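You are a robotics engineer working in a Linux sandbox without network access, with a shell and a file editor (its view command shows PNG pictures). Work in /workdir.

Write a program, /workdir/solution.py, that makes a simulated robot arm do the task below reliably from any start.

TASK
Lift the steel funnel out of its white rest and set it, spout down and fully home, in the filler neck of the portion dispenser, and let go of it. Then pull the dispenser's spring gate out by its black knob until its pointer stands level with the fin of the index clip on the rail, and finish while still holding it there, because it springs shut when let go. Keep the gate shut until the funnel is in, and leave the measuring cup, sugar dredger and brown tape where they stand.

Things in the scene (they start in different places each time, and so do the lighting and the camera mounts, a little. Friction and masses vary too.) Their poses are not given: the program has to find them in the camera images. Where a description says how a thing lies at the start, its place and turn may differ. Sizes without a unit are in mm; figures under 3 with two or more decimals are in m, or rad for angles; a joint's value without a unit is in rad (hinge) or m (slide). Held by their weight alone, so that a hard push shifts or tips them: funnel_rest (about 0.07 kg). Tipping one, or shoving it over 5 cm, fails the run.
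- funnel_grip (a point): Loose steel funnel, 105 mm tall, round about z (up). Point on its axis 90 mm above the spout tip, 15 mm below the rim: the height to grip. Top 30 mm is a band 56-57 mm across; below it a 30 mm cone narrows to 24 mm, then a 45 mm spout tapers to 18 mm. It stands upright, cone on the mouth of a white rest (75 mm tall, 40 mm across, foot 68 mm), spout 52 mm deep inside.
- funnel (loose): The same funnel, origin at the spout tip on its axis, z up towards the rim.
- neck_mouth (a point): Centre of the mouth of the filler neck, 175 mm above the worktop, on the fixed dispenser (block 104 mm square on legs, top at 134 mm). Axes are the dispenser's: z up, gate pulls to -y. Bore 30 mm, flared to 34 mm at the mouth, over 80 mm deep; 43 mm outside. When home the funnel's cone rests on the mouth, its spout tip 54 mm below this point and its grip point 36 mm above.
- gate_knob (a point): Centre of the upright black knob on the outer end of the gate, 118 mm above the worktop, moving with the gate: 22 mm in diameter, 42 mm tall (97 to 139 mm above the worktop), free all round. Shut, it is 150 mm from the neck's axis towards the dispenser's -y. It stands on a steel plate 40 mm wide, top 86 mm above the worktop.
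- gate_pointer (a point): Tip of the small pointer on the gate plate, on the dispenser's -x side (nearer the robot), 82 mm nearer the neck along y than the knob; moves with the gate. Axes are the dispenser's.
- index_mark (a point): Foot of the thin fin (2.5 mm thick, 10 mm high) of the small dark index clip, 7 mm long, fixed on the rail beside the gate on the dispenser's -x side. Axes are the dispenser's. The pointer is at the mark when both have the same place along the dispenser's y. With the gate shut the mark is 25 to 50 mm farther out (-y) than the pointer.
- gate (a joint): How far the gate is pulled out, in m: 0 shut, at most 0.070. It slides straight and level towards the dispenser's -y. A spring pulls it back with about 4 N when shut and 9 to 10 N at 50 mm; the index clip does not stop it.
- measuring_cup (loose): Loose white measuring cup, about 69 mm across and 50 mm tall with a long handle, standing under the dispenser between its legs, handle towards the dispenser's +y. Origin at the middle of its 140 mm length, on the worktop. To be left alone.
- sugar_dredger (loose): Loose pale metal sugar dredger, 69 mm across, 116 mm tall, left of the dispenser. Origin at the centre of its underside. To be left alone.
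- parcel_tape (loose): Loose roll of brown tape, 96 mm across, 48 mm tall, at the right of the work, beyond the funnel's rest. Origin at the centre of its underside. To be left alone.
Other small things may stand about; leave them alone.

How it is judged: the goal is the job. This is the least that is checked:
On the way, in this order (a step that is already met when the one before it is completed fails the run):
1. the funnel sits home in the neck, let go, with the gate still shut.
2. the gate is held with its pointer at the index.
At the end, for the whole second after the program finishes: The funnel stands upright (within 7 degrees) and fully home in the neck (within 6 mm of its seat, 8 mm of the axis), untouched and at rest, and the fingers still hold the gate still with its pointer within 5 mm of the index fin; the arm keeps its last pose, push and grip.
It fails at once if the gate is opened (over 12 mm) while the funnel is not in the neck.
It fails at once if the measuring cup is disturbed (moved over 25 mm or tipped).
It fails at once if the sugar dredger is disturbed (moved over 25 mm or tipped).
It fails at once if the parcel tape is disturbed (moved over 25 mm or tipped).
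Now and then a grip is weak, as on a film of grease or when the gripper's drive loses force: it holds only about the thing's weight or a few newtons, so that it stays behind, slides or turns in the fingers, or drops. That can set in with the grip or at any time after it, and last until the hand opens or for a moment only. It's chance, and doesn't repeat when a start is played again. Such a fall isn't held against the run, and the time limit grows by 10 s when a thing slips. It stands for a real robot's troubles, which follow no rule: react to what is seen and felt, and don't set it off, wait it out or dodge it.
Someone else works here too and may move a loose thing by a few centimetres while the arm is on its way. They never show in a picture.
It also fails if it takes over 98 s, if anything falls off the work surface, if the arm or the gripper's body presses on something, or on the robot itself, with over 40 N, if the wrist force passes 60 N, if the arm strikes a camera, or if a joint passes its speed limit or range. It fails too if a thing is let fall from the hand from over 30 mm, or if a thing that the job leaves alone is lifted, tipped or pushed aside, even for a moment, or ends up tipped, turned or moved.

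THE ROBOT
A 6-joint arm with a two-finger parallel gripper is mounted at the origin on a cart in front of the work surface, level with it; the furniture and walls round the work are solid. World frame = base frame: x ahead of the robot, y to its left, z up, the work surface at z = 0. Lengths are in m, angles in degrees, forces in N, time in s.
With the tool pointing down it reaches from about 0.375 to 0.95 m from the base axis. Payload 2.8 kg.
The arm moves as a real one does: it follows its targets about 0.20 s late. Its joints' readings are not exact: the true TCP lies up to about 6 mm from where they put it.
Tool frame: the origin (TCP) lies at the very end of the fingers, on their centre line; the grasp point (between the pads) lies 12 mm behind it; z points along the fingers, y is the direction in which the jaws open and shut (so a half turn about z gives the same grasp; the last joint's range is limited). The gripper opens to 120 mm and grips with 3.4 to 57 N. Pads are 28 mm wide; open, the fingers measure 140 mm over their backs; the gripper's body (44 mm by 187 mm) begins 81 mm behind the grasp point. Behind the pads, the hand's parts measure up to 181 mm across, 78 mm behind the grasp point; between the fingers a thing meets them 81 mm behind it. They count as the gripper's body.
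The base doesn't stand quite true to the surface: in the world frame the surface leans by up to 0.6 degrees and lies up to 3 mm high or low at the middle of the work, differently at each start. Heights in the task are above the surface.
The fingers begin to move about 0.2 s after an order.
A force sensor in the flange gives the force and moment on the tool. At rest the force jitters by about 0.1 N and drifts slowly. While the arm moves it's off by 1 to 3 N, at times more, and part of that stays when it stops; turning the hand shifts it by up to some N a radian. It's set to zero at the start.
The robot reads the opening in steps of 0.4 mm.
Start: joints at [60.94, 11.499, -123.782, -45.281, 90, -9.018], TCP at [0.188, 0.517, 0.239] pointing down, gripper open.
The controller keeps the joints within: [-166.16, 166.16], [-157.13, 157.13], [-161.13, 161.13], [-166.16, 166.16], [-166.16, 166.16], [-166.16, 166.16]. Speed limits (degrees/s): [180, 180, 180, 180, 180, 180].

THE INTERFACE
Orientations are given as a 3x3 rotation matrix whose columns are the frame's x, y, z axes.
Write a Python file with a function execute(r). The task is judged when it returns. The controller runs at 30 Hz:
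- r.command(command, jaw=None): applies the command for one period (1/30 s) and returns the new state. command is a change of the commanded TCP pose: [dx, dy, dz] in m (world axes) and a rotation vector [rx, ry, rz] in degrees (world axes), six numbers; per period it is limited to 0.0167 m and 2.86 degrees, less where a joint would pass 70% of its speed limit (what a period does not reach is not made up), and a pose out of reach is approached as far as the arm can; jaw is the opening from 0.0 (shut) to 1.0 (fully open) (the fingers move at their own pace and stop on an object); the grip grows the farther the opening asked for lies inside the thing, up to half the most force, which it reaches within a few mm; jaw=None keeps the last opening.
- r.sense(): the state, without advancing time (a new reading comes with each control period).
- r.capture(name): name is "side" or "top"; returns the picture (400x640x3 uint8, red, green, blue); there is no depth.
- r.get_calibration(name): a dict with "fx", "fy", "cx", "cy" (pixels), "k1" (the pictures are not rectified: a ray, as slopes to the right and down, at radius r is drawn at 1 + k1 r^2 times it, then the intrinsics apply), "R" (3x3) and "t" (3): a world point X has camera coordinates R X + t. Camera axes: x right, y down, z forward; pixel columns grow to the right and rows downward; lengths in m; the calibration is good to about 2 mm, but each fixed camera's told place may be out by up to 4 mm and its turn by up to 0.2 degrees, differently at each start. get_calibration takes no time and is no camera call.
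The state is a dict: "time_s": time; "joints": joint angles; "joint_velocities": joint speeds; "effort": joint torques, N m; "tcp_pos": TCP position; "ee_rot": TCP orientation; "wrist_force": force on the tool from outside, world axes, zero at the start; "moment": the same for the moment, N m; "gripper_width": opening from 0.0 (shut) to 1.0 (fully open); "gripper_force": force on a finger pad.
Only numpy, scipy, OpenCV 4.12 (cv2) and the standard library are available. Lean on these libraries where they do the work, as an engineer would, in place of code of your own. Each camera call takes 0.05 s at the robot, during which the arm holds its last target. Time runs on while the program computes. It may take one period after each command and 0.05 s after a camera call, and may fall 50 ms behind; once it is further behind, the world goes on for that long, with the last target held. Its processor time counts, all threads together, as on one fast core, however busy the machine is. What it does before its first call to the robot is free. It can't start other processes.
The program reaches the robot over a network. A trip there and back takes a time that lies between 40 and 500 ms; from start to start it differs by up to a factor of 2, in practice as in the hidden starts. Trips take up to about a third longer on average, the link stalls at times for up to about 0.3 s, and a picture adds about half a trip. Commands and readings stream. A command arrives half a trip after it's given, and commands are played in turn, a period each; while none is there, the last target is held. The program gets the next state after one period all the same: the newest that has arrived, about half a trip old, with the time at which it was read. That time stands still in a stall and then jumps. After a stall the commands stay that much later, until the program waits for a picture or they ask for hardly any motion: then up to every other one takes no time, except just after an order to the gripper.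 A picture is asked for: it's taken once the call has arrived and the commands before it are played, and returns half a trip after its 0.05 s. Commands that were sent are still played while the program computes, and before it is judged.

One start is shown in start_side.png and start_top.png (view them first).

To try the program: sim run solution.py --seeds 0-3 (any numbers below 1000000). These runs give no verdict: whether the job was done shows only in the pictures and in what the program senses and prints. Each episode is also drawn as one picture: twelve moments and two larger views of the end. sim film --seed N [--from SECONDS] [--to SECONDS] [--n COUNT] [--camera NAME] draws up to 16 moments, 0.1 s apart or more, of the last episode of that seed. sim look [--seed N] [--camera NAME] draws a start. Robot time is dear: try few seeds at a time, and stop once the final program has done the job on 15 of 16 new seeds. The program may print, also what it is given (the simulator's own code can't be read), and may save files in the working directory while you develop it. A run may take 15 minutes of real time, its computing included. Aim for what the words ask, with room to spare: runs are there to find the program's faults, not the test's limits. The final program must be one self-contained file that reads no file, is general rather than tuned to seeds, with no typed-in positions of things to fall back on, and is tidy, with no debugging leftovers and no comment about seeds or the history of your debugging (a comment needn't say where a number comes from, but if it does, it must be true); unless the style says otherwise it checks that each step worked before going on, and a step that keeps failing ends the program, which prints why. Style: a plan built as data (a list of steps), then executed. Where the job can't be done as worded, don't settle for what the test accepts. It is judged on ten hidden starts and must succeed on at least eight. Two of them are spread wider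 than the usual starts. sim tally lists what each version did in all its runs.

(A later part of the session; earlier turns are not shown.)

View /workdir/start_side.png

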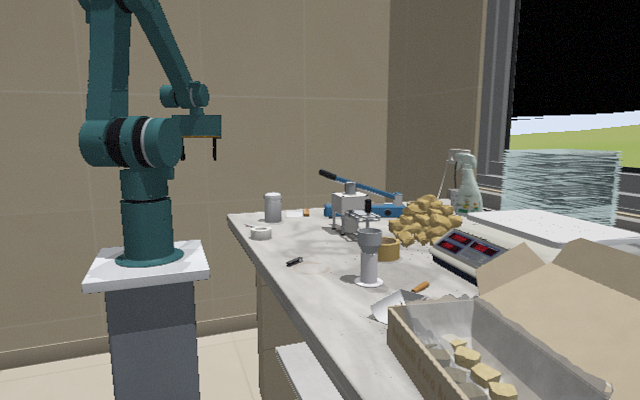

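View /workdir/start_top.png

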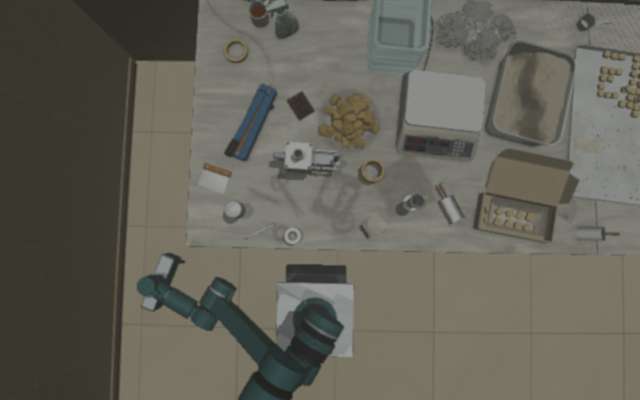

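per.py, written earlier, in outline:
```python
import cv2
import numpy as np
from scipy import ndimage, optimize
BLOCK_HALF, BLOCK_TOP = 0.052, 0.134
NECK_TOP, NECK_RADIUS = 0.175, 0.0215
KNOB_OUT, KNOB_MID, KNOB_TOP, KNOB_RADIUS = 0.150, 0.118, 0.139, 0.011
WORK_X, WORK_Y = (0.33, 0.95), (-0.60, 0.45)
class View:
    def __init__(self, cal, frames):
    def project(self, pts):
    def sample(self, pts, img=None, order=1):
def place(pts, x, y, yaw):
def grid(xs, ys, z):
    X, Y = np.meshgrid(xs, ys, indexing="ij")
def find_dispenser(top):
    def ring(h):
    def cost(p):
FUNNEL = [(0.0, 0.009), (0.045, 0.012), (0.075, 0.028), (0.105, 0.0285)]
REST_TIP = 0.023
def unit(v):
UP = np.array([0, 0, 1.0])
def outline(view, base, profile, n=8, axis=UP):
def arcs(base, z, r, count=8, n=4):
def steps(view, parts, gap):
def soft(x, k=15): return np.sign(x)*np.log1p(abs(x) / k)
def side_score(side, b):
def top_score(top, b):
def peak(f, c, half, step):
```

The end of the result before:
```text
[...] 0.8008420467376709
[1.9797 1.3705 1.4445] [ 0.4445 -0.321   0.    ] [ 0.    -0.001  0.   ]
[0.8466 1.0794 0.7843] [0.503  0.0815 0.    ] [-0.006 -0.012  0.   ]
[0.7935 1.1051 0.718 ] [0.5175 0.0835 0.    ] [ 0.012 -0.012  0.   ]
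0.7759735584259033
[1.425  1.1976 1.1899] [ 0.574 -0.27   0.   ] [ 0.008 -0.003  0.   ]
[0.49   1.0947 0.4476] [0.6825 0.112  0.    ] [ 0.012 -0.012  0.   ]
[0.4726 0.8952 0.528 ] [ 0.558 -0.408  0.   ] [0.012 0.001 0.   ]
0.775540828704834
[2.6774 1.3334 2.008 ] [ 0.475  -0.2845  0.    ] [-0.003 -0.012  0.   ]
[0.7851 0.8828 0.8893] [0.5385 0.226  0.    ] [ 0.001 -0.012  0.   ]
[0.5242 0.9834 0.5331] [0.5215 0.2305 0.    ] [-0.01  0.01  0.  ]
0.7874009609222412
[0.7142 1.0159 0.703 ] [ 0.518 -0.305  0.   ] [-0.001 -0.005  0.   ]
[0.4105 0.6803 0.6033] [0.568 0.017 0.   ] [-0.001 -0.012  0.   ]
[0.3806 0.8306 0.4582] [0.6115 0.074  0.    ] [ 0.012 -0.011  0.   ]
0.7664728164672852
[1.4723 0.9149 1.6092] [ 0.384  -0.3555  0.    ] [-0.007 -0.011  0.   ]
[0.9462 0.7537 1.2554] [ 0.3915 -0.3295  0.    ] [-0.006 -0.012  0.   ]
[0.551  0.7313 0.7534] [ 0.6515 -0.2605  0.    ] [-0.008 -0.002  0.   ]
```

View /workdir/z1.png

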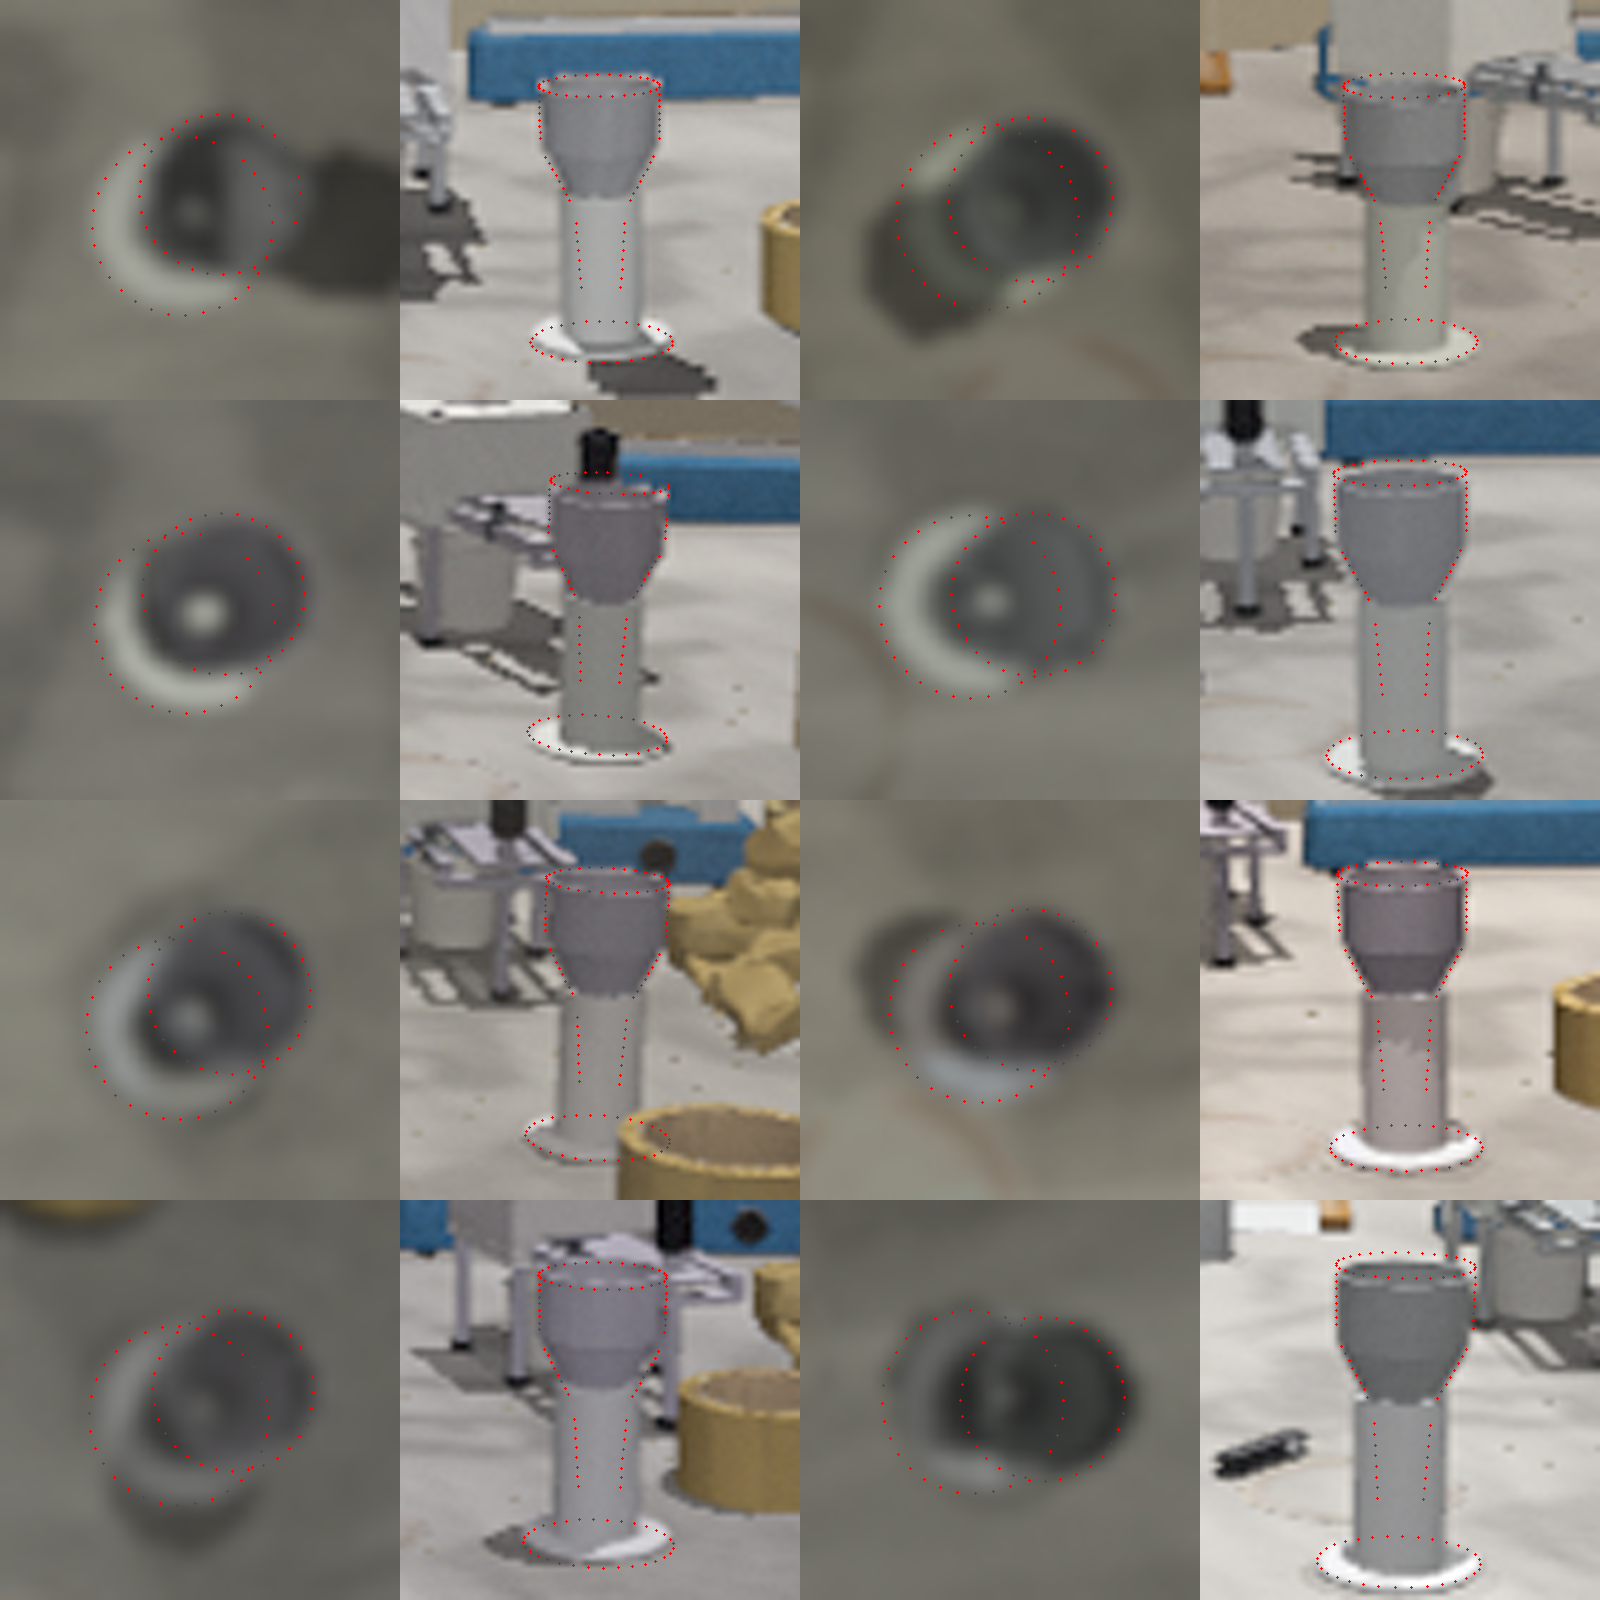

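```bash
cd /workdir; cat per.py > e1.py; cat >> e1.py <<'E'
from scipy.spatial.transform import Rotation
import pickle
def down(h):
    y=np.array([np.cos(h),np.sin(h),0]); return np.c_[np.cross(y,-UP),y,-UP]
class Arm:
    def __init__(s,r):
        s.r=r;s.s=r.sense();s.p=np.array(s.s['tcp_pos']);s.R=np.array(s.s['ee_rot']);s.log=[];s.j=1;s.tag=''
    def tick(s,p=None,R=None,jaw=None):
        p=s.p if p is None else p;R=s.R if R is None else R
        if jaw is not None:s.j=jaw
        s.s=s.r.command(np.r_[p-s.p,Rotation.from_matrix(R@s.R.T).as_rotvec(degrees=True)],jaw);s.p,s.R=p,R
        s.log.append(dict(s.s,cmd=p,cR=R,j=s.j,tag=s.tag))
    def wait(s,t,jaw=None):
        for i in range(int(t*30)):s.tick(jaw=jaw if i==0 else None)
    def move(s,p,R=None,v=.25):
        R=s.R if R is None else R;p0,R0=s.p,s.R;w=Rotation.from_matrix(R@R0.T).as_rotvec();d=np.linalg.norm(p-p0)
        n=int(30*max(d/v*1.57,np.linalg.norm(w)/1.3*1.57,.3,np.sqrt(d*4.9/1.)))+1
        for i in range(1,n+1):
            a=.5-.5*np.cos(np.pi*i/n);s.tick(p0+a*(p-p0),Rotation.from_rotvec(a*w).as_matrix()@R0)
def execute(r):
    A=Arm(r);pics=[]
    def look(n):
        f=r.capture(n);pics.append((A.tag,n,f,r.sense()));return View(r.get_calibration(n),[f])
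    top,side=look('top'),look('side')
    P,_=find_dispenser(top);F=find_funnel(top,side)[0][3];print(P,F)
    N=np.r_[P[:2],0]
    A.tag='go';A.move(N+UP*.23,down(0));A.wait(.5);look('top');look('side');A.move(N+UP*.155);A.wait(1.5,.08/.12)
    look('side')
    for h in(0,-np.pi/2):
        A.tag='turn';A.move(A.p,down(h));A.wait(1.2)
        A.tag='probe';f0=A.s['wrist_force'];w=.08
        while w>.040:
            w-=.0005;A.tick(jaw=w/.12)
            if np.linalg.norm(A.s['wrist_force']-f0)>3:break
        A.wait(1.);A.wait(1,.08/.12)
    A.tag='tof';A.move(N+UP*.23);A.move(F+UP*.23,down(-.45));A.move(F+UP*.16);A.wait(.6,1.);look('top');look('side')
    A.move(F+UP*.101);A.wait(.8);look('side');A.tag='grip'
    for w in np.arange(.09,.045,-.001):A.tick(jaw=w/.12)
    A.wait(1);look('side');A.tag='lift';A.move(F+UP*.28);A.wait(1);look('side');look('top')
    A.move(N+UP*.275);A.wait(1);look('side');look('top')
    pickle.dump((A.log,pics,{n:r.get_calibration(n) for n in('top','side')},P,F),open('data/e1_%d.pkl'%(P[0]*1000),'wb'))
E
sim run e1.py --seeds 2-3; python3 -c "import matplotlib"; ls data
```

```text
seed 2: ran (39.45 s, 1.39 s of it while the program computed)
  peaks (forces smoothed over 0.04 s; joint_speed as a share of its limit): {'wrist_N': 37.33, 'joint_speed': 0.42}
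  printed:
    [ 0.50554294  0.09948501 -0.2401668 ] [ 0.5215 -0.22    0.    ]
seed 3: stopped at 14.43 s: the force at the wrist passed 60 N (14.43 s, 1.37 s of it while the program computed)
  peaks (forces smoothed over 0.04 s; joint_speed as a share of its limit): {'wrist_N': 60.7, 'joint_speed': 0.22}
  printed:
    [0.53762905 0.03548749 0.09892461] [ 0.513 -0.212  0.   ]
seed 2 drawn, picture: /workdir/pics/film_10_2.png
seed 3 drawn, picture: /workdir/pics/film_10_3.png
2 run
c00_17296.pkl
c01_4376.pkl
c02_8152.pkl
c03_11859.pkl
c04_7778.pkl
c05_8017.pkl
c06_19894.pkl
c07_14368.pkl
e1_505.pkl
Traceback (most recent call last):
  File "<string>", line 1, in <module>
    import matplotlib
ModuleNotFoundError: No module named 'matplotlib'
```

View /workdir/pics/film_10_3.png

```bash
cd /workdir; cat > l.py <<'E'
import pickle,numpy as np,cv2
from per import *
from scipy.spatial.transform import Rotation
np.set_printoptions(precision=1,suppress=True,linewidth=200)
log,pics,cal,P,F=pickle.load(open('data/e1_505.pkl','rb'))
for i,s in enumerate(log):
    if i%(3 if s['tag']=='probe' else 8)==0: print(i,s['tag'],'%.2f'%s['time_s'],s['cmd']*1e3,(s['tcp_pos']-s['cmd'])*1e3,Rotation.from_matrix(s['ee_rot']@s['cR'].T).as_rotvec(degrees=True),s['wrist_force'],'%.1f %.1f %.1f'%(s['j']*120,s['gripper_width']*120,s['gripper_force']))
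L=[]
for tag,n,f,s in pics[2:]:
    v=View(cal[n],[f]);u=v.project(s['tcp_pos']);L.append(cv2.resize(cv2.getRectSubPix(f,(101,101),tuple(np.round(u)))[...,::-1],(450,450),interpolation=cv2.INTER_CUBIC))
while len(L)%4:L.append(L[0]*0)
cv2.imwrite('z1.png',np.vstack([np.hstack(L[i:i+4]) for i in range(0,len(L),4)]))
E
python3 l.py
```

View /workdir/z1.png

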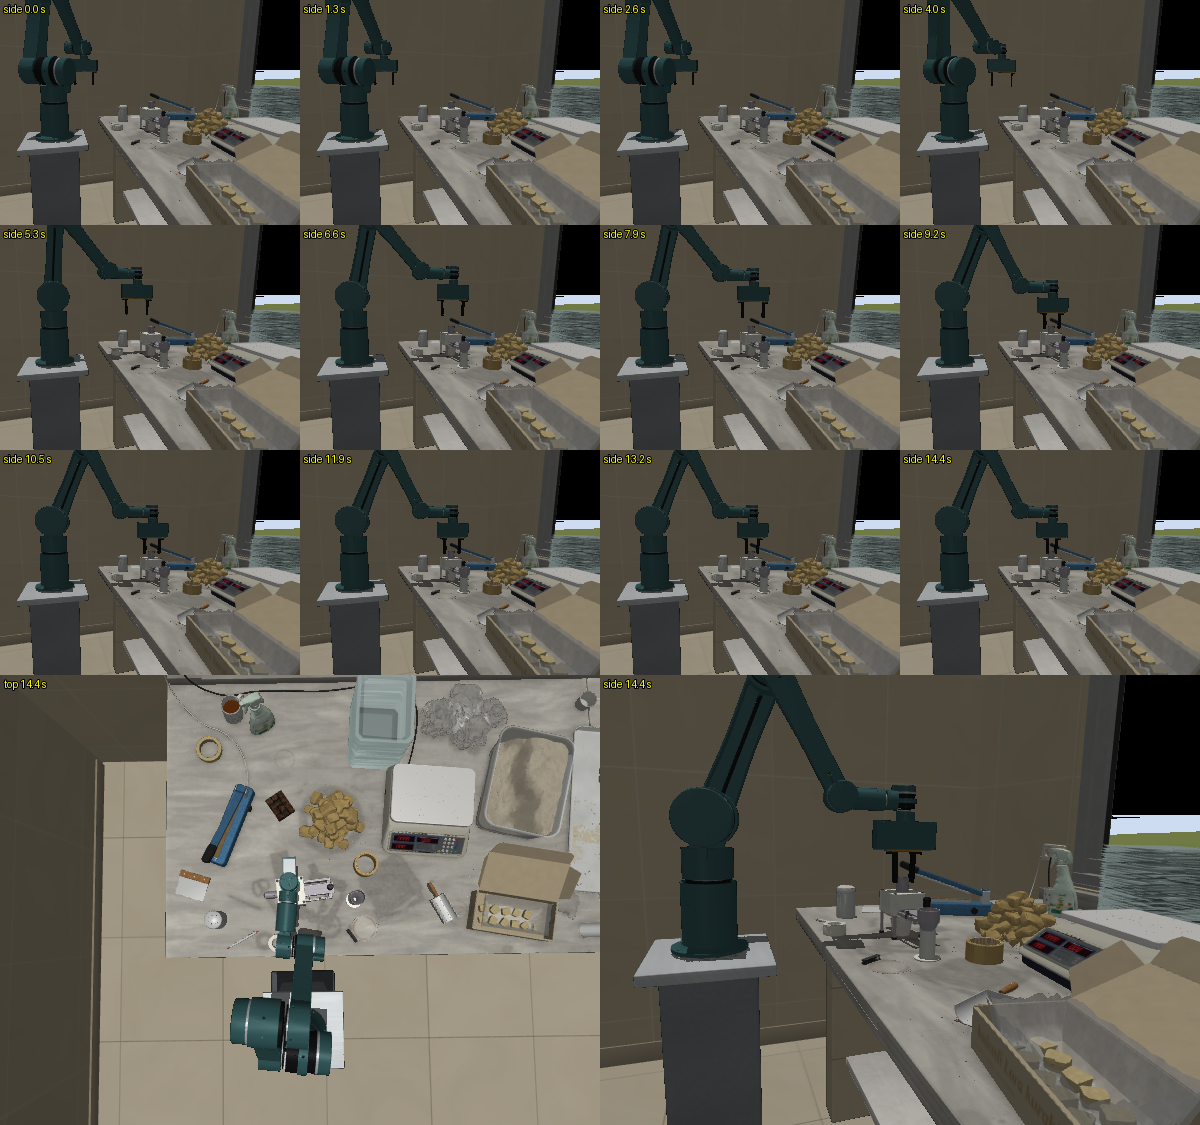

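```text
0 go 2.03 [186.1 512.2 231.8] [0.  0.3 0.3] [ 0. -0. -0.] [ 0.3 -0.5  0.6] 120.0 120.0 0.0
8 go 2.29 [192.5 503.9 231.7] [-6.4  8.6  0.3] [ 0.  -0.  -0.4] [ 0.3 -0.2  0.8] 120.0 120.0 0.0
16 go 2.56 [208.7 483.  231.6] [-20.6  28.9   1.8] [ 0.1 -0.1 -1.2] [-0.1 -0.  -0.1] 120.0 120.0 0.0
24 go 2.83 [233.7 450.7 231.5] [-31.9  48.3   6.3] [ 0.6 -0.3 -2.1] [-1.2  0.9 -0.6] 120.0 120.0 0.0
32 go 3.08 [265.9 409.1 231.3] [-45.3  66.3   7. ] [ 0.7 -0.4 -3. ] [0.3 0.2 0.3] 120.0 120.0 0.0
40 go 3.37 [303.2 360.9 231.1] [-52.7  76.2   7.3] [ 0.7 -0.4 -3.5] [ 0.2 -0.3  0.6] 120.0 120.0 0.0
48 go 3.62 [343.2 309.2 230.9] [-61.2  87.4   7.5] [ 0.6 -0.4 -4. ] [-0.5 -0.6  0.3] 120.0 120.0 0.0
56 go 3.90 [383.4 257.2 230.7] [-62.   88.6   7.7] [ 0.6 -0.4 -4.1] [-0.3  0.8  1.3] 120.0 120.0 0.0
64 go 4.17 [421.2 208.4 230.5] [-59.7  85.5   7.8] [ 0.6 -0.3 -4. ] [-2.2  1.2  1. ] 120.0 120.0 0.0
72 go 4.42 [454.2 165.8 230.3] [-57.9  79.4   8. ] [ 0.7 -0.3 -3.7] [-1.5 -0.3  0.4] 120.0 120.0 0.0
80 go 4.70 [480.2 132.3 230.1] [-46.6  63.3   8.2] [ 0.7 -0.3 -3. ] [ 0.7 -0.4  0.8] 120.0 120.0 0.0
88 go 4.97 [497.6 109.8 230. ] [-32.9  46.6   9. ] [ 0.8 -0.5 -2.1] [-0.4  0.1  0.2] 120.0 120.0 0.0
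96 go 5.23 [505.2  99.9 230. ] [-17.   27.    9.5] [ 0.8 -0.7 -1.2] [-0.2  0.5  0.2] 120.0 120.0 0.0
104 go 5.49 [505.5  99.5 230. ] [-2.9 10.6  7.4] [ 0.9 -0.3 -0.3] [-0.3  0.6  0.7] 120.0 120.0 0.0
112 go 5.77 [505.5  99.5 230. ] [1.9 5.  6.7] [ 0.9 -0.2 -0. ] [ 0.2 -0.3  1.1] 120.0 120.0 0.0
120 go 6.76 [505.5  99.5 207.6] [ 2.5  4.4 29.2] [ 0.9 -0.1  0. ] [0.2 0.4 0.6] 120.0 120.0 0.0
128 go 7.03 [505.5  99.5 162.9] [ 4.2  4.5 69.9] [ 0.9 -0.2  0. ] [-0.4  0.9  1. ] 120.0 120.0 0.0
136 go 7.30 [505.5  99.5 155. ] [ 5.5  4.4 40.8] [ 0.9 -0.2 -0. ] [ 1.  -0.   1.2] 80.0 120.0 0.0
144 go 7.55 [505.5  99.5 155. ] [ 4.2  4.4 11.1] [ 0.9  0.  -0. ] [-0.1 -0.2  0.6] 80.0 120.0 0.0
152 go 7.83 [505.5  99.5 155. ] [3.4 4.4 7.8] [ 0.9 -0.2  0. ] [0.4 0.  0.4] 80.0 81.5 0.0
160 go 8.10 [505.5  99.5 155. ] [2.7 4.4 7. ] [ 0.9 -0.2  0. ] [ 0.6 -0.   1.4] 80.0 80.0 0.0
168 go 8.36 [505.5  99.5 155. ] [2.5 4.4 6.8] [ 0.9 -0.2  0. ] [0.1 0.3 0.7] 80.0 80.0 0.0
176 go 8.63 [505.5  99.5 155. ] [2.5 4.4 6.8] [ 0.9 -0.1  0. ] [ 0.4 -0.   0.8] 80.0 80.0 0.0
184 turn 9.28 [505.5  99.5 155. ] [2.5 4.4 6.7] [ 0.9 -0.1  0. ] [ 0.9 -0.1  0.7] 80.0 80.0 0.0
192 turn 9.54 [505.5  99.5 155. ] [2.4 4.4 6.7] [ 0.9 -0.1  0. ] [ 0.5 -0.2  0.5] 80.0 80.0 0.0
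200 turn 9.81 [505.5  99.5 155. ] [2.5 4.4 6.8] [ 0.9 -0.1  0. ] [0.5 0.2 0.6] 80.0 80.0 0.0
208 turn 10.07 [505.5  99.5 155. ] [2.4 4.4 6.7] [ 0.9 -0.1  0. ] [ 0.5 -0.2  0.5] 80.0 80.0 0.0
216 turn 10.32 [505.5  99.5 155. ] [2.4 4.4 6.7] [ 0.9 -0.1  0. ] [0.6 0.1 0.4] 80.0 80.0 0.0
225 probe 10.65 [505.5  99.5 155. ] [2.4 4.4 6.7] [ 0.9 -0.1  0. ] [ 0.5 -0.1  0.7] 79.0 80.0 0.0
228 probe 10.73 [505.5  99.5 155. ] [2.4 4.4 6.7] [ 0.9 -0.1  0. ] [0.5 0.1 0.7] 77.5 80.0 0.0
231 probe 10.83 [505.5  99.5 155. ] [2.5 4.4 6.7] [ 0.9 -0.1  0. ] [ 0.5 -0.   0.7] 76.0 80.0 0.0
234 probe 10.95 [505.5  99.5 155. ] [2.4 4.4 6.7] [ 0.9 -0.1  0. ] [ 0.6 -0.1  0.9] 74.5 80.0 0.0
237 probe 11.05 [505.5  99.5 155. ] [2.4 4.4 6.7] [ 0.9 -0.1  0. ] [ 0.7 -0.1  0.5] 73.0 79.6 0.0
240 probe 11.15 [505.5  99.5 155. ] [2.4 4.4 6.7] [ 0.9 -0.1  0. ] [ 0.7 -0.3  0.2] 71.5 78.5 0.0
243 probe 11.25 [505.5  99.5 155. ] [2.4 4.4 6.7] [ 0.9 -0.1  0. ] [0.5 0.1 0.4] 70.0 77.0 0.0
246 probe 11.33 [505.5  99.5 155. ] [2.4 4.4 6.7] [ 0.9 -0.1  0. ] [0.6 0.2 0.5] 68.5 75.9 0.0
249 probe 11.45 [505.5  99.5 155. ] [2.5 4.4 6.7] [ 0.9 -0.1  0. ] [ 0.5 -0.4  0.4] 67.0 74.0 0.0
252 probe 11.53 [505.5  99.5 155. ] [2.4 4.4 6.7] [ 0.9 -0.1  0. ] [ 0.6 -0.2  0.6] 65.5 72.9 0.0
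255 probe 11.62 [505.5  99.5 155. ] [2.5 4.4 6.7] [ 0.9 -0.1  0. ] [ 1.  -0.   0.6] 64.0 71.4 0.0
258 probe 11.73 [505.5  99.5 155. ] [2.4 4.4 6.7] [ 0.9 -0.1  0. ] [ 0.6 -0.5  0.6] 62.5 69.9 0.0
261 probe 11.85 [505.5  99.5 155. ] [2.4 4.4 6.7] [ 0.9 -0.1  0. ] [ 0.7 -0.1  0.9] 61.0 68.0 0.0
264 probe 11.95 [505.5  99.5 155. ] [2.4 4.4 6.7] [ 0.9 -0.1  0. ] [ 0.6 -0.3  1. ] 59.5 66.5 0.0
267 probe 12.03 [505.5  99.5 155. ] [2.4 4.4 6.7] [ 0.9 -0.1  0. ] [ 0.9 -0.3  0.9] 58.0 65.4 0.0
270 probe 12.15 [505.5  99.5 155. ] [2.4 4.4 6.7] [ 0.9 -0.1 -0. ] [0.2 0.1 1.3] 56.5 63.5 0.4
273 probe 12.25 [505.5  99.5 155. ] [1.9 4.4 6.5] [ 0.9 -0.1 -0. ] [-5.3 -0.2  6. ] 55.5 62.0 3.0
276 probe 12.34 [505.5  99.5 155. ] [1.3 4.4 6.2] [ 0.9 -0.  -0. ] [-8.7 -0.7 10.1] 55.5 60.9 5.0
279 probe 12.44 [505.5  99.5 155. ] [0.7 4.4 5.9] [ 0.9  0.  -0. ] [-13.5  -0.6  14.4] 55.5 59.4 7.2
282 probe 12.55 [505.5  99.5 155. ] [-0.1  4.4  5.6] [ 0.9  0.1 -0. ] [-17.5  -1.   15.9] 55.5 57.9 8.9
285 probe 12.64 [505.5  99.5 155. ] [-0.7  4.4  5.2] [ 0.9  0.2 -0. ] [-22.4  -1.3  20.2] 55.5 56.4 11.0
288 probe 12.73 [505.5  99.5 155. ] [-0.9  4.4  5.1] [ 0.9  0.2 -0. ] [-26.3  -1.2  26.5] 55.5 56.1 13.3
291 probe 12.84 [505.5  99.5 155. ] [-0.9  4.4  5.1] [ 0.9  0.2 -0. ] [-26.2  -1.   26.8] 55.5 55.7 13.4
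294 probe 12.94 [505.5  99.5 155. ] [-1.   4.4  5.1] [ 0.9  0.2 -0. ] [-26.3  -1.2  26.5] 55.5 55.7 13.2
297 probe 13.04 [505.5  99.5 155. ] [-0.9  4.4  5.1] [ 0.9  0.2 -0. ] [-26.3  -1.   26.6] 55.5 55.7 13.3
300 probe 13.15 [505.5  99.5 155. ] [-1.   4.4  5.1] [ 0.9  0.2 -0. ] [-26.3  -1.   26.6] 55.5 55.7 13.3
303 probe 13.25 [505.5  99.5 155. ] [-0.9  4.4  5.1] [ 0.9  0.2 -0. ] [-26.7  -0.9  26.9] 80.0 55.7 13.3
306 probe 13.33 [505.5  99.5 155. ] [-1.   4.5  5.1] [ 0.9  0.2 -0. ] [-26.7  -1.2  26.7] 80.0 55.7 13.3
309 probe 13.45 [505.5  99.5 155. ] [-1.   4.4  5.1] [ 0.9  0.2 -0. ] [-26.7  -1.2  26.5] 80.0 55.7 13.3
312 probe 13.55 [505.5  99.5 155. ] [-1.   4.4  5.1] [ 0.9  0.2 -0. ] [-26.4  -1.2  26.3] 80.0 55.7 13.3
315 probe 13.65 [505.5  99.5 155. ] [-0.3  4.5  5.3] [0.9 0.1 0. ] [-6.3 -0.2  6. ] 80.0 57.9 2.8
318 probe 13.74 [505.5  99.5 155. ] [0.5 4.4 5.6] [0.9 0.  0. ] [-0.7  0.  -0.2] 80.0 74.8 0.0
321 probe 13.85 [505.5  99.5 155. ] [1.  4.4 5.8] [ 1. -0.  0.] [0.7 0.  0.9] 80.0 79.6 0.0
324 probe 13.92 [505.5  99.5 155. ] [0.6 3.9 5.3] [ 0.9  0.1 -0. ] [ 0.8 -0.7 -0.3] 80.0 80.0 0.0
327 probe 14.03 [505.5  99.5 155. ] [0.9 4.1 5.6] [ 0.9  0.  -0. ] [ 0.4 -0.3 -0.2] 80.0 80.0 0.0
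330 probe 14.15 [505.5  99.5 155. ] [0.9 4.1 5.6] [ 0.9  0.  -0. ] [1.1 0.3 0.8] 80.0 80.0 0.0
336 turn 14.35 [505.5  99.5 155. ] [0.7 4.2 5.5] [0.9 0.  1.1] [0.1 0.5 0.3] 80.0 80.0 0.0
344 turn 14.62 [505.5  99.5 155. ] [0.8 4.2 5.6] [ 0.9 -0.   9.5] [0.4 0.9 0.8] 80.0 80.0 0.0
352 turn 14.88 [505.5  99.5 155. ] [1.4 4.2 6. ] [ 0.9 -0.3 20.3] [0.2 0.4 0.1] 80.0 80.0 0.0
360 turn 15.15 [505.5  99.5 155. ] [2.8 4.3 7.2] [ 0.8 -0.7 28.6] [-0.1  0.2  0.8] 80.0 80.0 0.0
368 turn 15.41 [505.5  99.5 155. ] [4.3 4.3 8. ] [ 0.7 -1.  31.8] [ 0.2 -0.2  0.8] 80.0 80.0 0.0
376 turn 15.68 [505.5  99.5 155. ] [4.4 3.4 7.9] [ 0.5 -1.1 27.8] [ 0.3 -0.5  0.8] 80.0 80.0 0.0
384 turn 15.94 [505.5  99.5 155. ] [4.6 2.3 7.9] [ 0.3 -1.2 19.4] [ 0.1 -0.2  0.7] 80.0 80.0 0.0
392 turn 16.22 [505.5  99.5 155. ] [4.6 1.9 7.8] [ 0.2 -1.1  7. ] [-1.  -1.9  0.7] 80.0 80.0 0.0
400 turn 16.48 [505.5  99.5 155. ] [4.5 1.9 7.8] [ 0.1 -1.1  0.7] [-0.7 -1.2  0.9] 80.0 80.0 0.0
408 turn 16.75 [505.5  99.5 155. ] [3.  3.8 7.1] [-0.1 -1.  -0. ] [-1.1 -1.5  0.3] 80.0 80.0 0.0
416 turn 17.01 [505.5  99.5 155. ] [2.7 4.4 7. ] [-0.1 -1.   0. ] [-1.  -1.2  0.1] 80.0 80.0 0.0
424 turn 17.28 [505.5  99.5 155. ] [2.7 4.5 7. ] [-0.1 -1.   0. ] [-1.3 -1.5  0. ] 80.0 80.0 0.0
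426 probe 17.35 [505.5  99.5 155. ] [2.7 4.4 7. ] [-0.1 -1.   0. ] [-0.9 -1.1  0.2] 79.5 80.0 0.0
429 probe 17.45 [505.5  99.5 155. ] [2.6 4.4 6.9] [-0.1 -1.   0. ] [-1.1 -1.3 -0. ] 78.0 80.0 0.0
432 probe 17.54 [505.5  99.5 155. ] [2.6 4.4 6.9] [-0.1 -1.   0. ] [-1.  -1.4 -0.1] 76.5 80.0 0.0
435 probe 17.64 [505.5  99.5 155. ] [2.6 4.4 6.9] [-0.1 -1.   0. ] [-1.2 -1.4 -0.1] 75.0 80.0 0.0
438 probe 17.75 [505.5  99.5 155. ] [2.6 4.4 6.9] [-0.1 -1.   0. ] [-1.2 -1.1 -0.2] 73.5 80.0 0.0
441 probe 17.83 [505.5  99.5 155. ] [2.7 4.4 7. ] [-0.1 -1.   0. ] [-1.  -1.2 -0.2] 72.0 79.2 0.0
444 probe 17.93 [505.5  99.5 155. ] [2.6 4.4 6.9] [-0.1 -1.  -0. ] [-1.3 -1.4 -0. ] 70.5 77.7 0.0
447 probe 18.04 [505.5  99.5 155. ] [2.7 4.4 7. ] [-0.1 -1.   0. ] [-1.4 -1.6 -0.2] 69.0 76.2 0.0
450 probe 18.14 [505.5  99.5 155. ] [2.6 4.4 6.9] [-0.1 -1.   0. ] [-1.2 -1.3  0.1] 67.5 74.8 0.0
453 probe 18.24 [505.5  99.5 155. ] [2.7 4.4 7. ] [-0.1 -1.   0. ] [-0.9 -1.   0.1] 66.0 73.3 0.0
456 probe 18.35 [505.5  99.5 155. ] [2.6 4.4 6.9] [-0.1 -1.   0. ] [-0.9 -1.5 -0.1] 64.5 71.4 0.0
459 probe 18.45 [505.5  99.5 155. ] [2.7 4.4 7. ] [-0.1 -1.   0. ] [-1.  -1.3  0. ] 63.0 70.3 0.0
462 probe 18.55 [505.5  99.5 155. ] [2.6 4.4 6.9] [-0.1 -1.   0. ] [-1.3 -1.  -0.2] 61.5 68.8 0.0
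465 probe 18.65 [505.5  99.5 155. ] [2.6 4.4 6.9] [-0.1 -1.   0. ] [-1.  -1.1  0.1] 60.0 66.9 0.0
468 probe 18.75 [505.5  99.5 155. ] [2.6 4.4 6.9] [-0.1 -1.   0. ] [-1.  -1.6 -0.1] 58.5 65.4 0.0
471 probe 18.84 [505.5  99.5 155. ] [2.6 4.4 6.9] [-0.1 -1.   0. ] [-0.9 -1.3 -0.1] 57.0 64.3 0.0
474 probe 18.94 [505.5  99.5 155. ] [2.7 4.4 6.9] [-0.1 -1.   0. ] [-1.  -1.2 -0. ] 55.5 62.8 0.0
477 probe 18.97 [505.5  99.5 155. ] [2.7 4.4 6.9] [-0.1 -1.   0. ] [-1. -1. -0.] 54.0 62.4 0.0
480 probe 19.15 [505.5  99.5 155. ] [2.6 4.4 7. ] [-0.1 -1.   0. ] [-1.2 -1.3  0.1] 52.5 59.4 0.0
483 probe 19.24 [505.5  99.5 155. ] [2.7 4.4 6.9] [-0.1 -1.  -0. ] [-1.2 -1.4  0.3] 51.0 58.3 0.0
486 probe 19.33 [505.5  99.5 155. ] [2.6 3.9 6.9] [-0.2 -1.  -0. ] [-0.9 -2.3  0. ] 49.5 56.8 0.4
489 probe 19.43 [505.5  99.5 155. ] [2.6 3.7 6.9] [-0.3 -1.  -0. ] [-0.8 -2.4  0. ] 48.0 56.4 0.7
492 probe 19.55 [505.5  99.5 155. ] [2.6 3.3 6.9] [-0.4 -1.  -0. ] [-1.5 -3.5 -0.2] 46.5 55.3 1.2
495 probe 19.64 [505.5  99.5 155. ] [2.6 2.6 6.8] [-0.5 -1.  -0. ] [-1.6 -4.4 -0.4] 45.0 54.2 1.9
498 probe 19.74 [505.5  99.5 155. ] [2.6 1.9 6.8] [-0.6 -1.  -0. ] [-1.  -6.2 -0.8] 45.0 52.7 2.7
501 probe 19.85 [505.5  99.5 155. ] [2.6 1.2 6.7] [-0.8 -1.  -0. ] [-1.1 -8.1 -1.4] 45.0 51.2 3.4
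504 probe 19.94 [505.5  99.5 155. ] [2.7 0.5 6.6] [-0.9 -1.  -0.1] [-1.6 -8.1  0.8] 45.0 49.7 3.9
507 probe 20.05 [505.5  99.5 155. ] [ 2.6 -0.2  6.5] [-1.1 -1.  -0.1] [ -2.4 -10.7   0.8] 45.0 48.2 4.6
510 probe 20.12 [505.5  99.5 155. ] [ 2.6 -0.8  6.5] [-1.2 -1.  -0.1] [ -2.6 -11.8   0.7] 45.0 47.1 5.2
513 probe 20.24 [505.5  99.5 155. ] [ 2.6 -1.6  6.5] [-1.3 -0.9 -0.1] [ -2.7 -13.1   0.5] 45.0 45.6 5.9
516 probe 20.35 [505.5  99.5 155. ] [ 2.6 -1.7  6.4] [-1.4 -0.9 -0.1] [ -2.8 -13.6   0.7] 45.0 45.2 6.1
519 probe 20.45 [505.5  99.5 155. ] [ 2.6 -1.7  6.4] [-1.4 -0.9 -0.1] [ -2.7 -13.5   0.6] 45.0 45.2 6.1
522 probe 20.52 [505.5  99.5 155. ] [ 2.7 -1.7  6.5] [-1.4 -1.  -0.1] [ -2.7 -13.4   0.4] 45.0 45.2 6.1
525 probe 20.62 [505.5  99.5 155. ] [ 2.6 -1.7  6.4] [-1.4 -0.9 -0.1] [ -2.8 -13.7   0.5] 45.0 45.2 6.1
528 probe 20.75 [505.5  99.5 155. ] [ 2.6 -1.7  6.4] [-1.4 -0.9 -0.1] [ -2.8 -13.4   0.5] 80.0 45.2 6.1
531 probe 20.85 [505.5  99.5 155. ] [ 2.6 -1.7  6.5] [-1.4 -0.9 -0.1] [ -2.6 -13.5   0.6] 80.0 45.2 6.1
534 probe 20.94 [505.5  99.5 155. ] [ 2.6 -1.7  6.5] [-1.4 -0.9 -0.1] [ -2.8 -13.5   0.4] 80.0 45.2 6.1
537 probe 21.02 [505.5  99.5 155. ] [ 2.6 -1.7  6.4] [-1.4 -0.9 -0.1] [ -2.6 -13.5   0.6] 80.0 45.2 6.1
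540 probe 21.15 [505.5  99.5 155. ] [2.6 4.  6.7] [-0.3 -1.   0. ] [-1.6  0.8  0.7] 80.0 58.7 0.0
543 probe 21.25 [505.5  99.5 155. ] [2.5 3.7 6.5] [-0.4 -0.9  0. ] [-1.5 -0.3  0. ] 80.0 77.0 0.0
546 probe 21.35 [505.5  99.5 155. ] [2.6 3.5 6.6] [-0.4 -1.   0. ] [-0.6 -0.9  0.2] 80.0 79.6 0.0
549 probe 21.45 [505.5  99.5 155. ] [2.7 3.5 6.6] [-0.4 -1.   0. ] [-0.8 -1.2  0.4] 80.0 80.0 0.0
552 probe 21.52 [505.5  99.5 155. ] [2.4 3.6 6.5] [-0.4 -0.9  0. ] [-1.2 -0.6  0.4] 80.0 80.0 0.0
555 probe 21.65 [505.5  99.5 155. ] [2.5 3.6 6.5] [-0.4 -0.9  0. ] [-1.2 -1.2  0.6] 80.0 80.0 0.0
560 tof 21.82 [505.5  99.5 167.1] [ 2.5  3.6 -5.6] [-0.4 -0.9  0. ] [-0.6 -0.9  0.5] 80.0 80.0 0.0
568 tof 22.08 [505.5  99.5 213. ] [  0.4   3.7 -52.6] [-0.3 -0.5  0. ] [ 0.2 -0.8 -0.2] 80.0 80.0 0.0
576 tof 22.35 [505.6  98.6 230. ] [ -2.3   4.7 -40.2] [-0.3 -0.2 -0.2] [-0.9 -0.5 -0.1] 80.0 80.0 0.0
584 tof 22.62 [506.6  78.8 230. ] [-1.9 24.7 -4.1] [-0.3 -0.5 -4.1] [-1.1 -0.8  1.1] 80.0 80.0 0.0
592 tof 22.88 [508.7  35.6 230. ] [-2.2 61.9  4.1] [ -0.1  -0.7 -10.8] [-1.5 -0.6  0.3] 80.0 80.0 0.0
600 tof 23.15 [511.7 -23.6 230. ] [ 0.  93.5  7.8] [  0.1  -1.1 -17.1] [-1.5 -0.5  1. ] 80.0 80.0 0.0
608 tof 23.42 [515.  -88.9 230. ] [  0.2 109.3   8.3] [  0.3  -1.1 -20.4] [-0.4  0.   1.3] 80.0 80.0 0.0
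616 tof 23.68 [ 518.  -149.4  230. ] [ -2.9 108.7   8.4] [  0.4  -1.  -20.2] [ 0.3 -0.4  1. ] 80.0 80.0 0.0
624 tof 23.95 [ 520.3 -195.   230. ] [-1.6 90.3  8.9] [  0.5  -0.9 -16.6] [-0.4 -1.2  0.8] 80.0 80.0 0.0
632 tof 24.20 [ 521.4 -218.1  230. ] [-0.1 61.   8.8] [  0.6  -0.8 -10.7] [-0.  -1.1  1.6] 80.0 80.0 0.0
640 tof 24.48 [ 521.5 -220.   217.5] [ 1.7 22.3 21.1] [ 0.6 -0.7 -3.1] [-0.5 -0.3  1. ] 80.0 80.0 0.0
648 tof 24.75 [ 521.5 -220.   172.5] [ 2.4  7.8 64.7] [ 0.7 -0.6 -0.3] [-0.6  0.2  1.1] 80.0 80.0 0.0
656 tof 25.01 [ 521.5 -220.   160. ] [ 5.3  3.5 53.1] [ 0.7 -0.7  0. ] [-0.7  1.   0.3] 120.0 80.0 0.0
664 tof 25.25 [ 521.5 -220.   160. ] [ 4.1  3.9 16.8] [ 0.8 -0.4  0. ] [ 0.1 -0.4 -1.1] 120.0 80.0 0.0
672 tof 26.37 [ 521.5 -220.   159.5] [2.5 4.5 7.3] [ 0.8 -0.6 -0. ] [ 0.4 -0.8  0.7] 120.0 120.0 0.0
680 tof 26.64 [ 521.5 -220.   127.8] [ 2.5  4.5 38.9] [ 0.8 -0.6  0. ] [ 0.8 -1.   0.9] 120.0 120.0 0.0
688 tof 26.91 [ 521.5 -220.   101. ] [ 3.2  4.1 53.8] [ 0.7 -0.7  0. ] [-0.1  0.   0.6] 120.0 120.0 0.0
696 tof 27.18 [ 521.5 -220.   101. ] [ 1.9  4.8 16.1] [ 0.9 -0.4 -0. ] [-0.4 -0.  -0.1] 120.0 120.0 0.0
704 tof 27.44 [ 521.5 -220.   101. ] [2.8 4.3 7.7] [ 0.8 -0.6  0. ] [-0.3 -0.8  0.8] 120.0 120.0 0.0
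712 tof 27.72 [ 521.5 -220.   101. ] [2.7 4.4 7.1] [ 0.8 -0.6  0. ] [ 0.1 -0.2  1.3] 120.0 120.0 0.0
720 grip 28.36 [ 521.5 -220.   101. ] [2.5 4.5 6.8] [ 0.8 -0.6  0. ] [ 0.1 -0.1  0.8] 83.0 120.0 0.0
728 grip 28.62 [ 521.5 -220.   101. ] [2.5 4.5 6.7] [ 0.8 -0.6  0. ] [ 0.5 -0.4  1. ] 75.0 100.2 0.0
736 grip 28.89 [ 521.5 -220.   101. ] [2.5 4.5 6.7] [ 0.8 -0.6  0. ] [ 0.6 -0.3  0.9] 67.0 82.6 0.0
744 grip 29.16 [ 521.5 -220.   101. ] [2.5 4.5 6.7] [ 0.8 -0.6 -0. ] [ 0.8 -0.3  0.9] 59.0 74.8 0.0
752 grip 29.43 [ 521.5 -220.   101. ] [2.5 4.5 6.7] [ 0.8 -0.6  0. ] [ 0.4 -0.3  1.4] 51.0 66.5 0.1
760 grip 29.69 [ 521.5 -220.   101. ] [2.5 4.5 6.7] [ 0.8 -0.6  0. ] [-0.2 -0.2  1.5] 46.0 58.7 0.3
768 grip 29.96 [ 521.5 -220.   101. ] [2.5 4.7 6.7] [ 0.8 -0.6 -0. ] [ 0.2 -0.5  0.8] 46.0 55.3 26.4
776 grip 30.23 [ 521.5 -220.   101. ] [2.5 4.5 6.7] [ 0.8 -0.6  0. ] [-0.  -0.3  0.9] 46.0 54.9 28.4
784 grip 30.50 [ 521.5 -220.   101. ] [2.5 4.5 6.7] [ 0.8 -0.6  0. ] [ 0.1 -0.4  0.9] 46.0 54.9 28.4
792 lift 31.35 [ 521.5 -220.   110.4] [ 2.5  4.5 -2.7] [ 0.8 -0.6  0. ] [-0.  -0.4  0.7] 46.0 54.9 28.4
800 lift 31.61 [ 521.5 -220.   158.2] [  2.5   4.5 -50.4] [ 0.8 -0.6  0. ] [ 0.2 -0.4  0.4] 46.0 54.9 28.4
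808 lift 31.88 [ 521.5 -220.   222.8] [ -1.6   7.  -90.2] [ 1.1 -0.  -0. ] [-0.3 -0.4 -2.1] 46.0 54.9 28.4
816 lift 32.15 [ 521.5 -220.   270.6] [ -0.6   6.4 -80.4] [ 1.  -0.1 -0. ] [ 0.1 -0.1 -0.4] 46.0 54.9 28.4
824 lift 32.41 [ 521.5 -220.   280. ] [ -0.    6.  -33.8] [ 1.  -0.3  0. ] [-0.4 -0.7 -0. ] 46.0 54.9 28.4
832 lift 32.68 [ 521.5 -220.   280. ] [ 0.3  5.9 -1.3] [ 0.9 -0.3  0. ] [-0.2 -0.3  0.1] 46.0 54.9 28.4
840 lift 32.95 [ 521.5 -220.   280. ] [1.7 5.  4.8] [ 0.9 -0.4  0. ] [-0.3 -0.1 -0.3] 46.0 54.9 28.4
848 lift 33.22 [ 521.5 -220.   280. ] [2.3 4.6 6.2] [ 0.8 -0.5  0. ] [-0.7 -0.4 -0.6] 46.0 54.9 28.4
856 lift 34.25 [ 521.2 -214.7  279.9] [ 2.7 -0.9  6.8] [ 0.8 -0.5 -0. ] [-0.2 -0.5 -0.4] 46.0 54.9 28.4
864 lift 34.47 [ 519.8 -185.5  279.5] [  4.1 -30.1   7.4] [ 0.8 -0.5 -0. ] [ 0.1 -0.4 -0.8] 46.0 54.9 28.4
872 lift 34.77 [ 517.3 -135.3  278.7] [  6.1 -69.4   9.4] [ 0.7 -0.6 -0.1] [-0.4 -1.5 -0.2] 46.0 54.9 28.4
880 lift 35.04 [514.1 -72.6 277.7] [   7.5 -101.5    8.4] [ 0.8 -0.4 -0.1] [-0.  -1.2 -1.1] 46.0 54.9 28.4
888 lift 35.30 [510.9  -7.8 276.7] [   8.7 -116.1    8.8] [ 0.8 -0.5  0. ] [ 0.3 -0.2 -0.9] 46.0 54.9 28.4
896 lift 35.58 [508.1  48.3 275.8] [   8.3 -105.4    8.9] [ 0.8 -0.5  0. ] [-0.6 -0.5 -0.3] 46.0 54.9 28.4
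904 lift 35.85 [506.2  86.1 275.2] [  6.9 -80.    8.6] [ 0.8 -0.5  0.1] [ 0.7 -1.1  0.3] 46.0 54.9 28.4
912 lift 36.12 [505.5  99.5 275. ] [  4.4 -40.2   9. ] [ 0.8 -0.7  0.1] [-0.2  0.6 -0.4] 46.0 54.9 28.4
920 lift 36.38 [505.5  99.5 275. ] [-0.1 -6.6  6.3] [ 0.8 -0.4  0.1] [-0.9  0.1 -1.3] 46.0 54.9 28.4
928 lift 36.65 [505.5  99.5 275. ] [1.8 3.3 6.5] [ 0.8 -0.5 -0. ] [-0.2 -1.1 -0.4] 46.0 54.9 28.4
936 lift 36.91 [505.5  99.5 275. ] [2.2 4.1 6.6] [ 0.8 -0.5 -0. ] [ 0.4 -0.9 -0.3] 46.0 54.9 28.4
```

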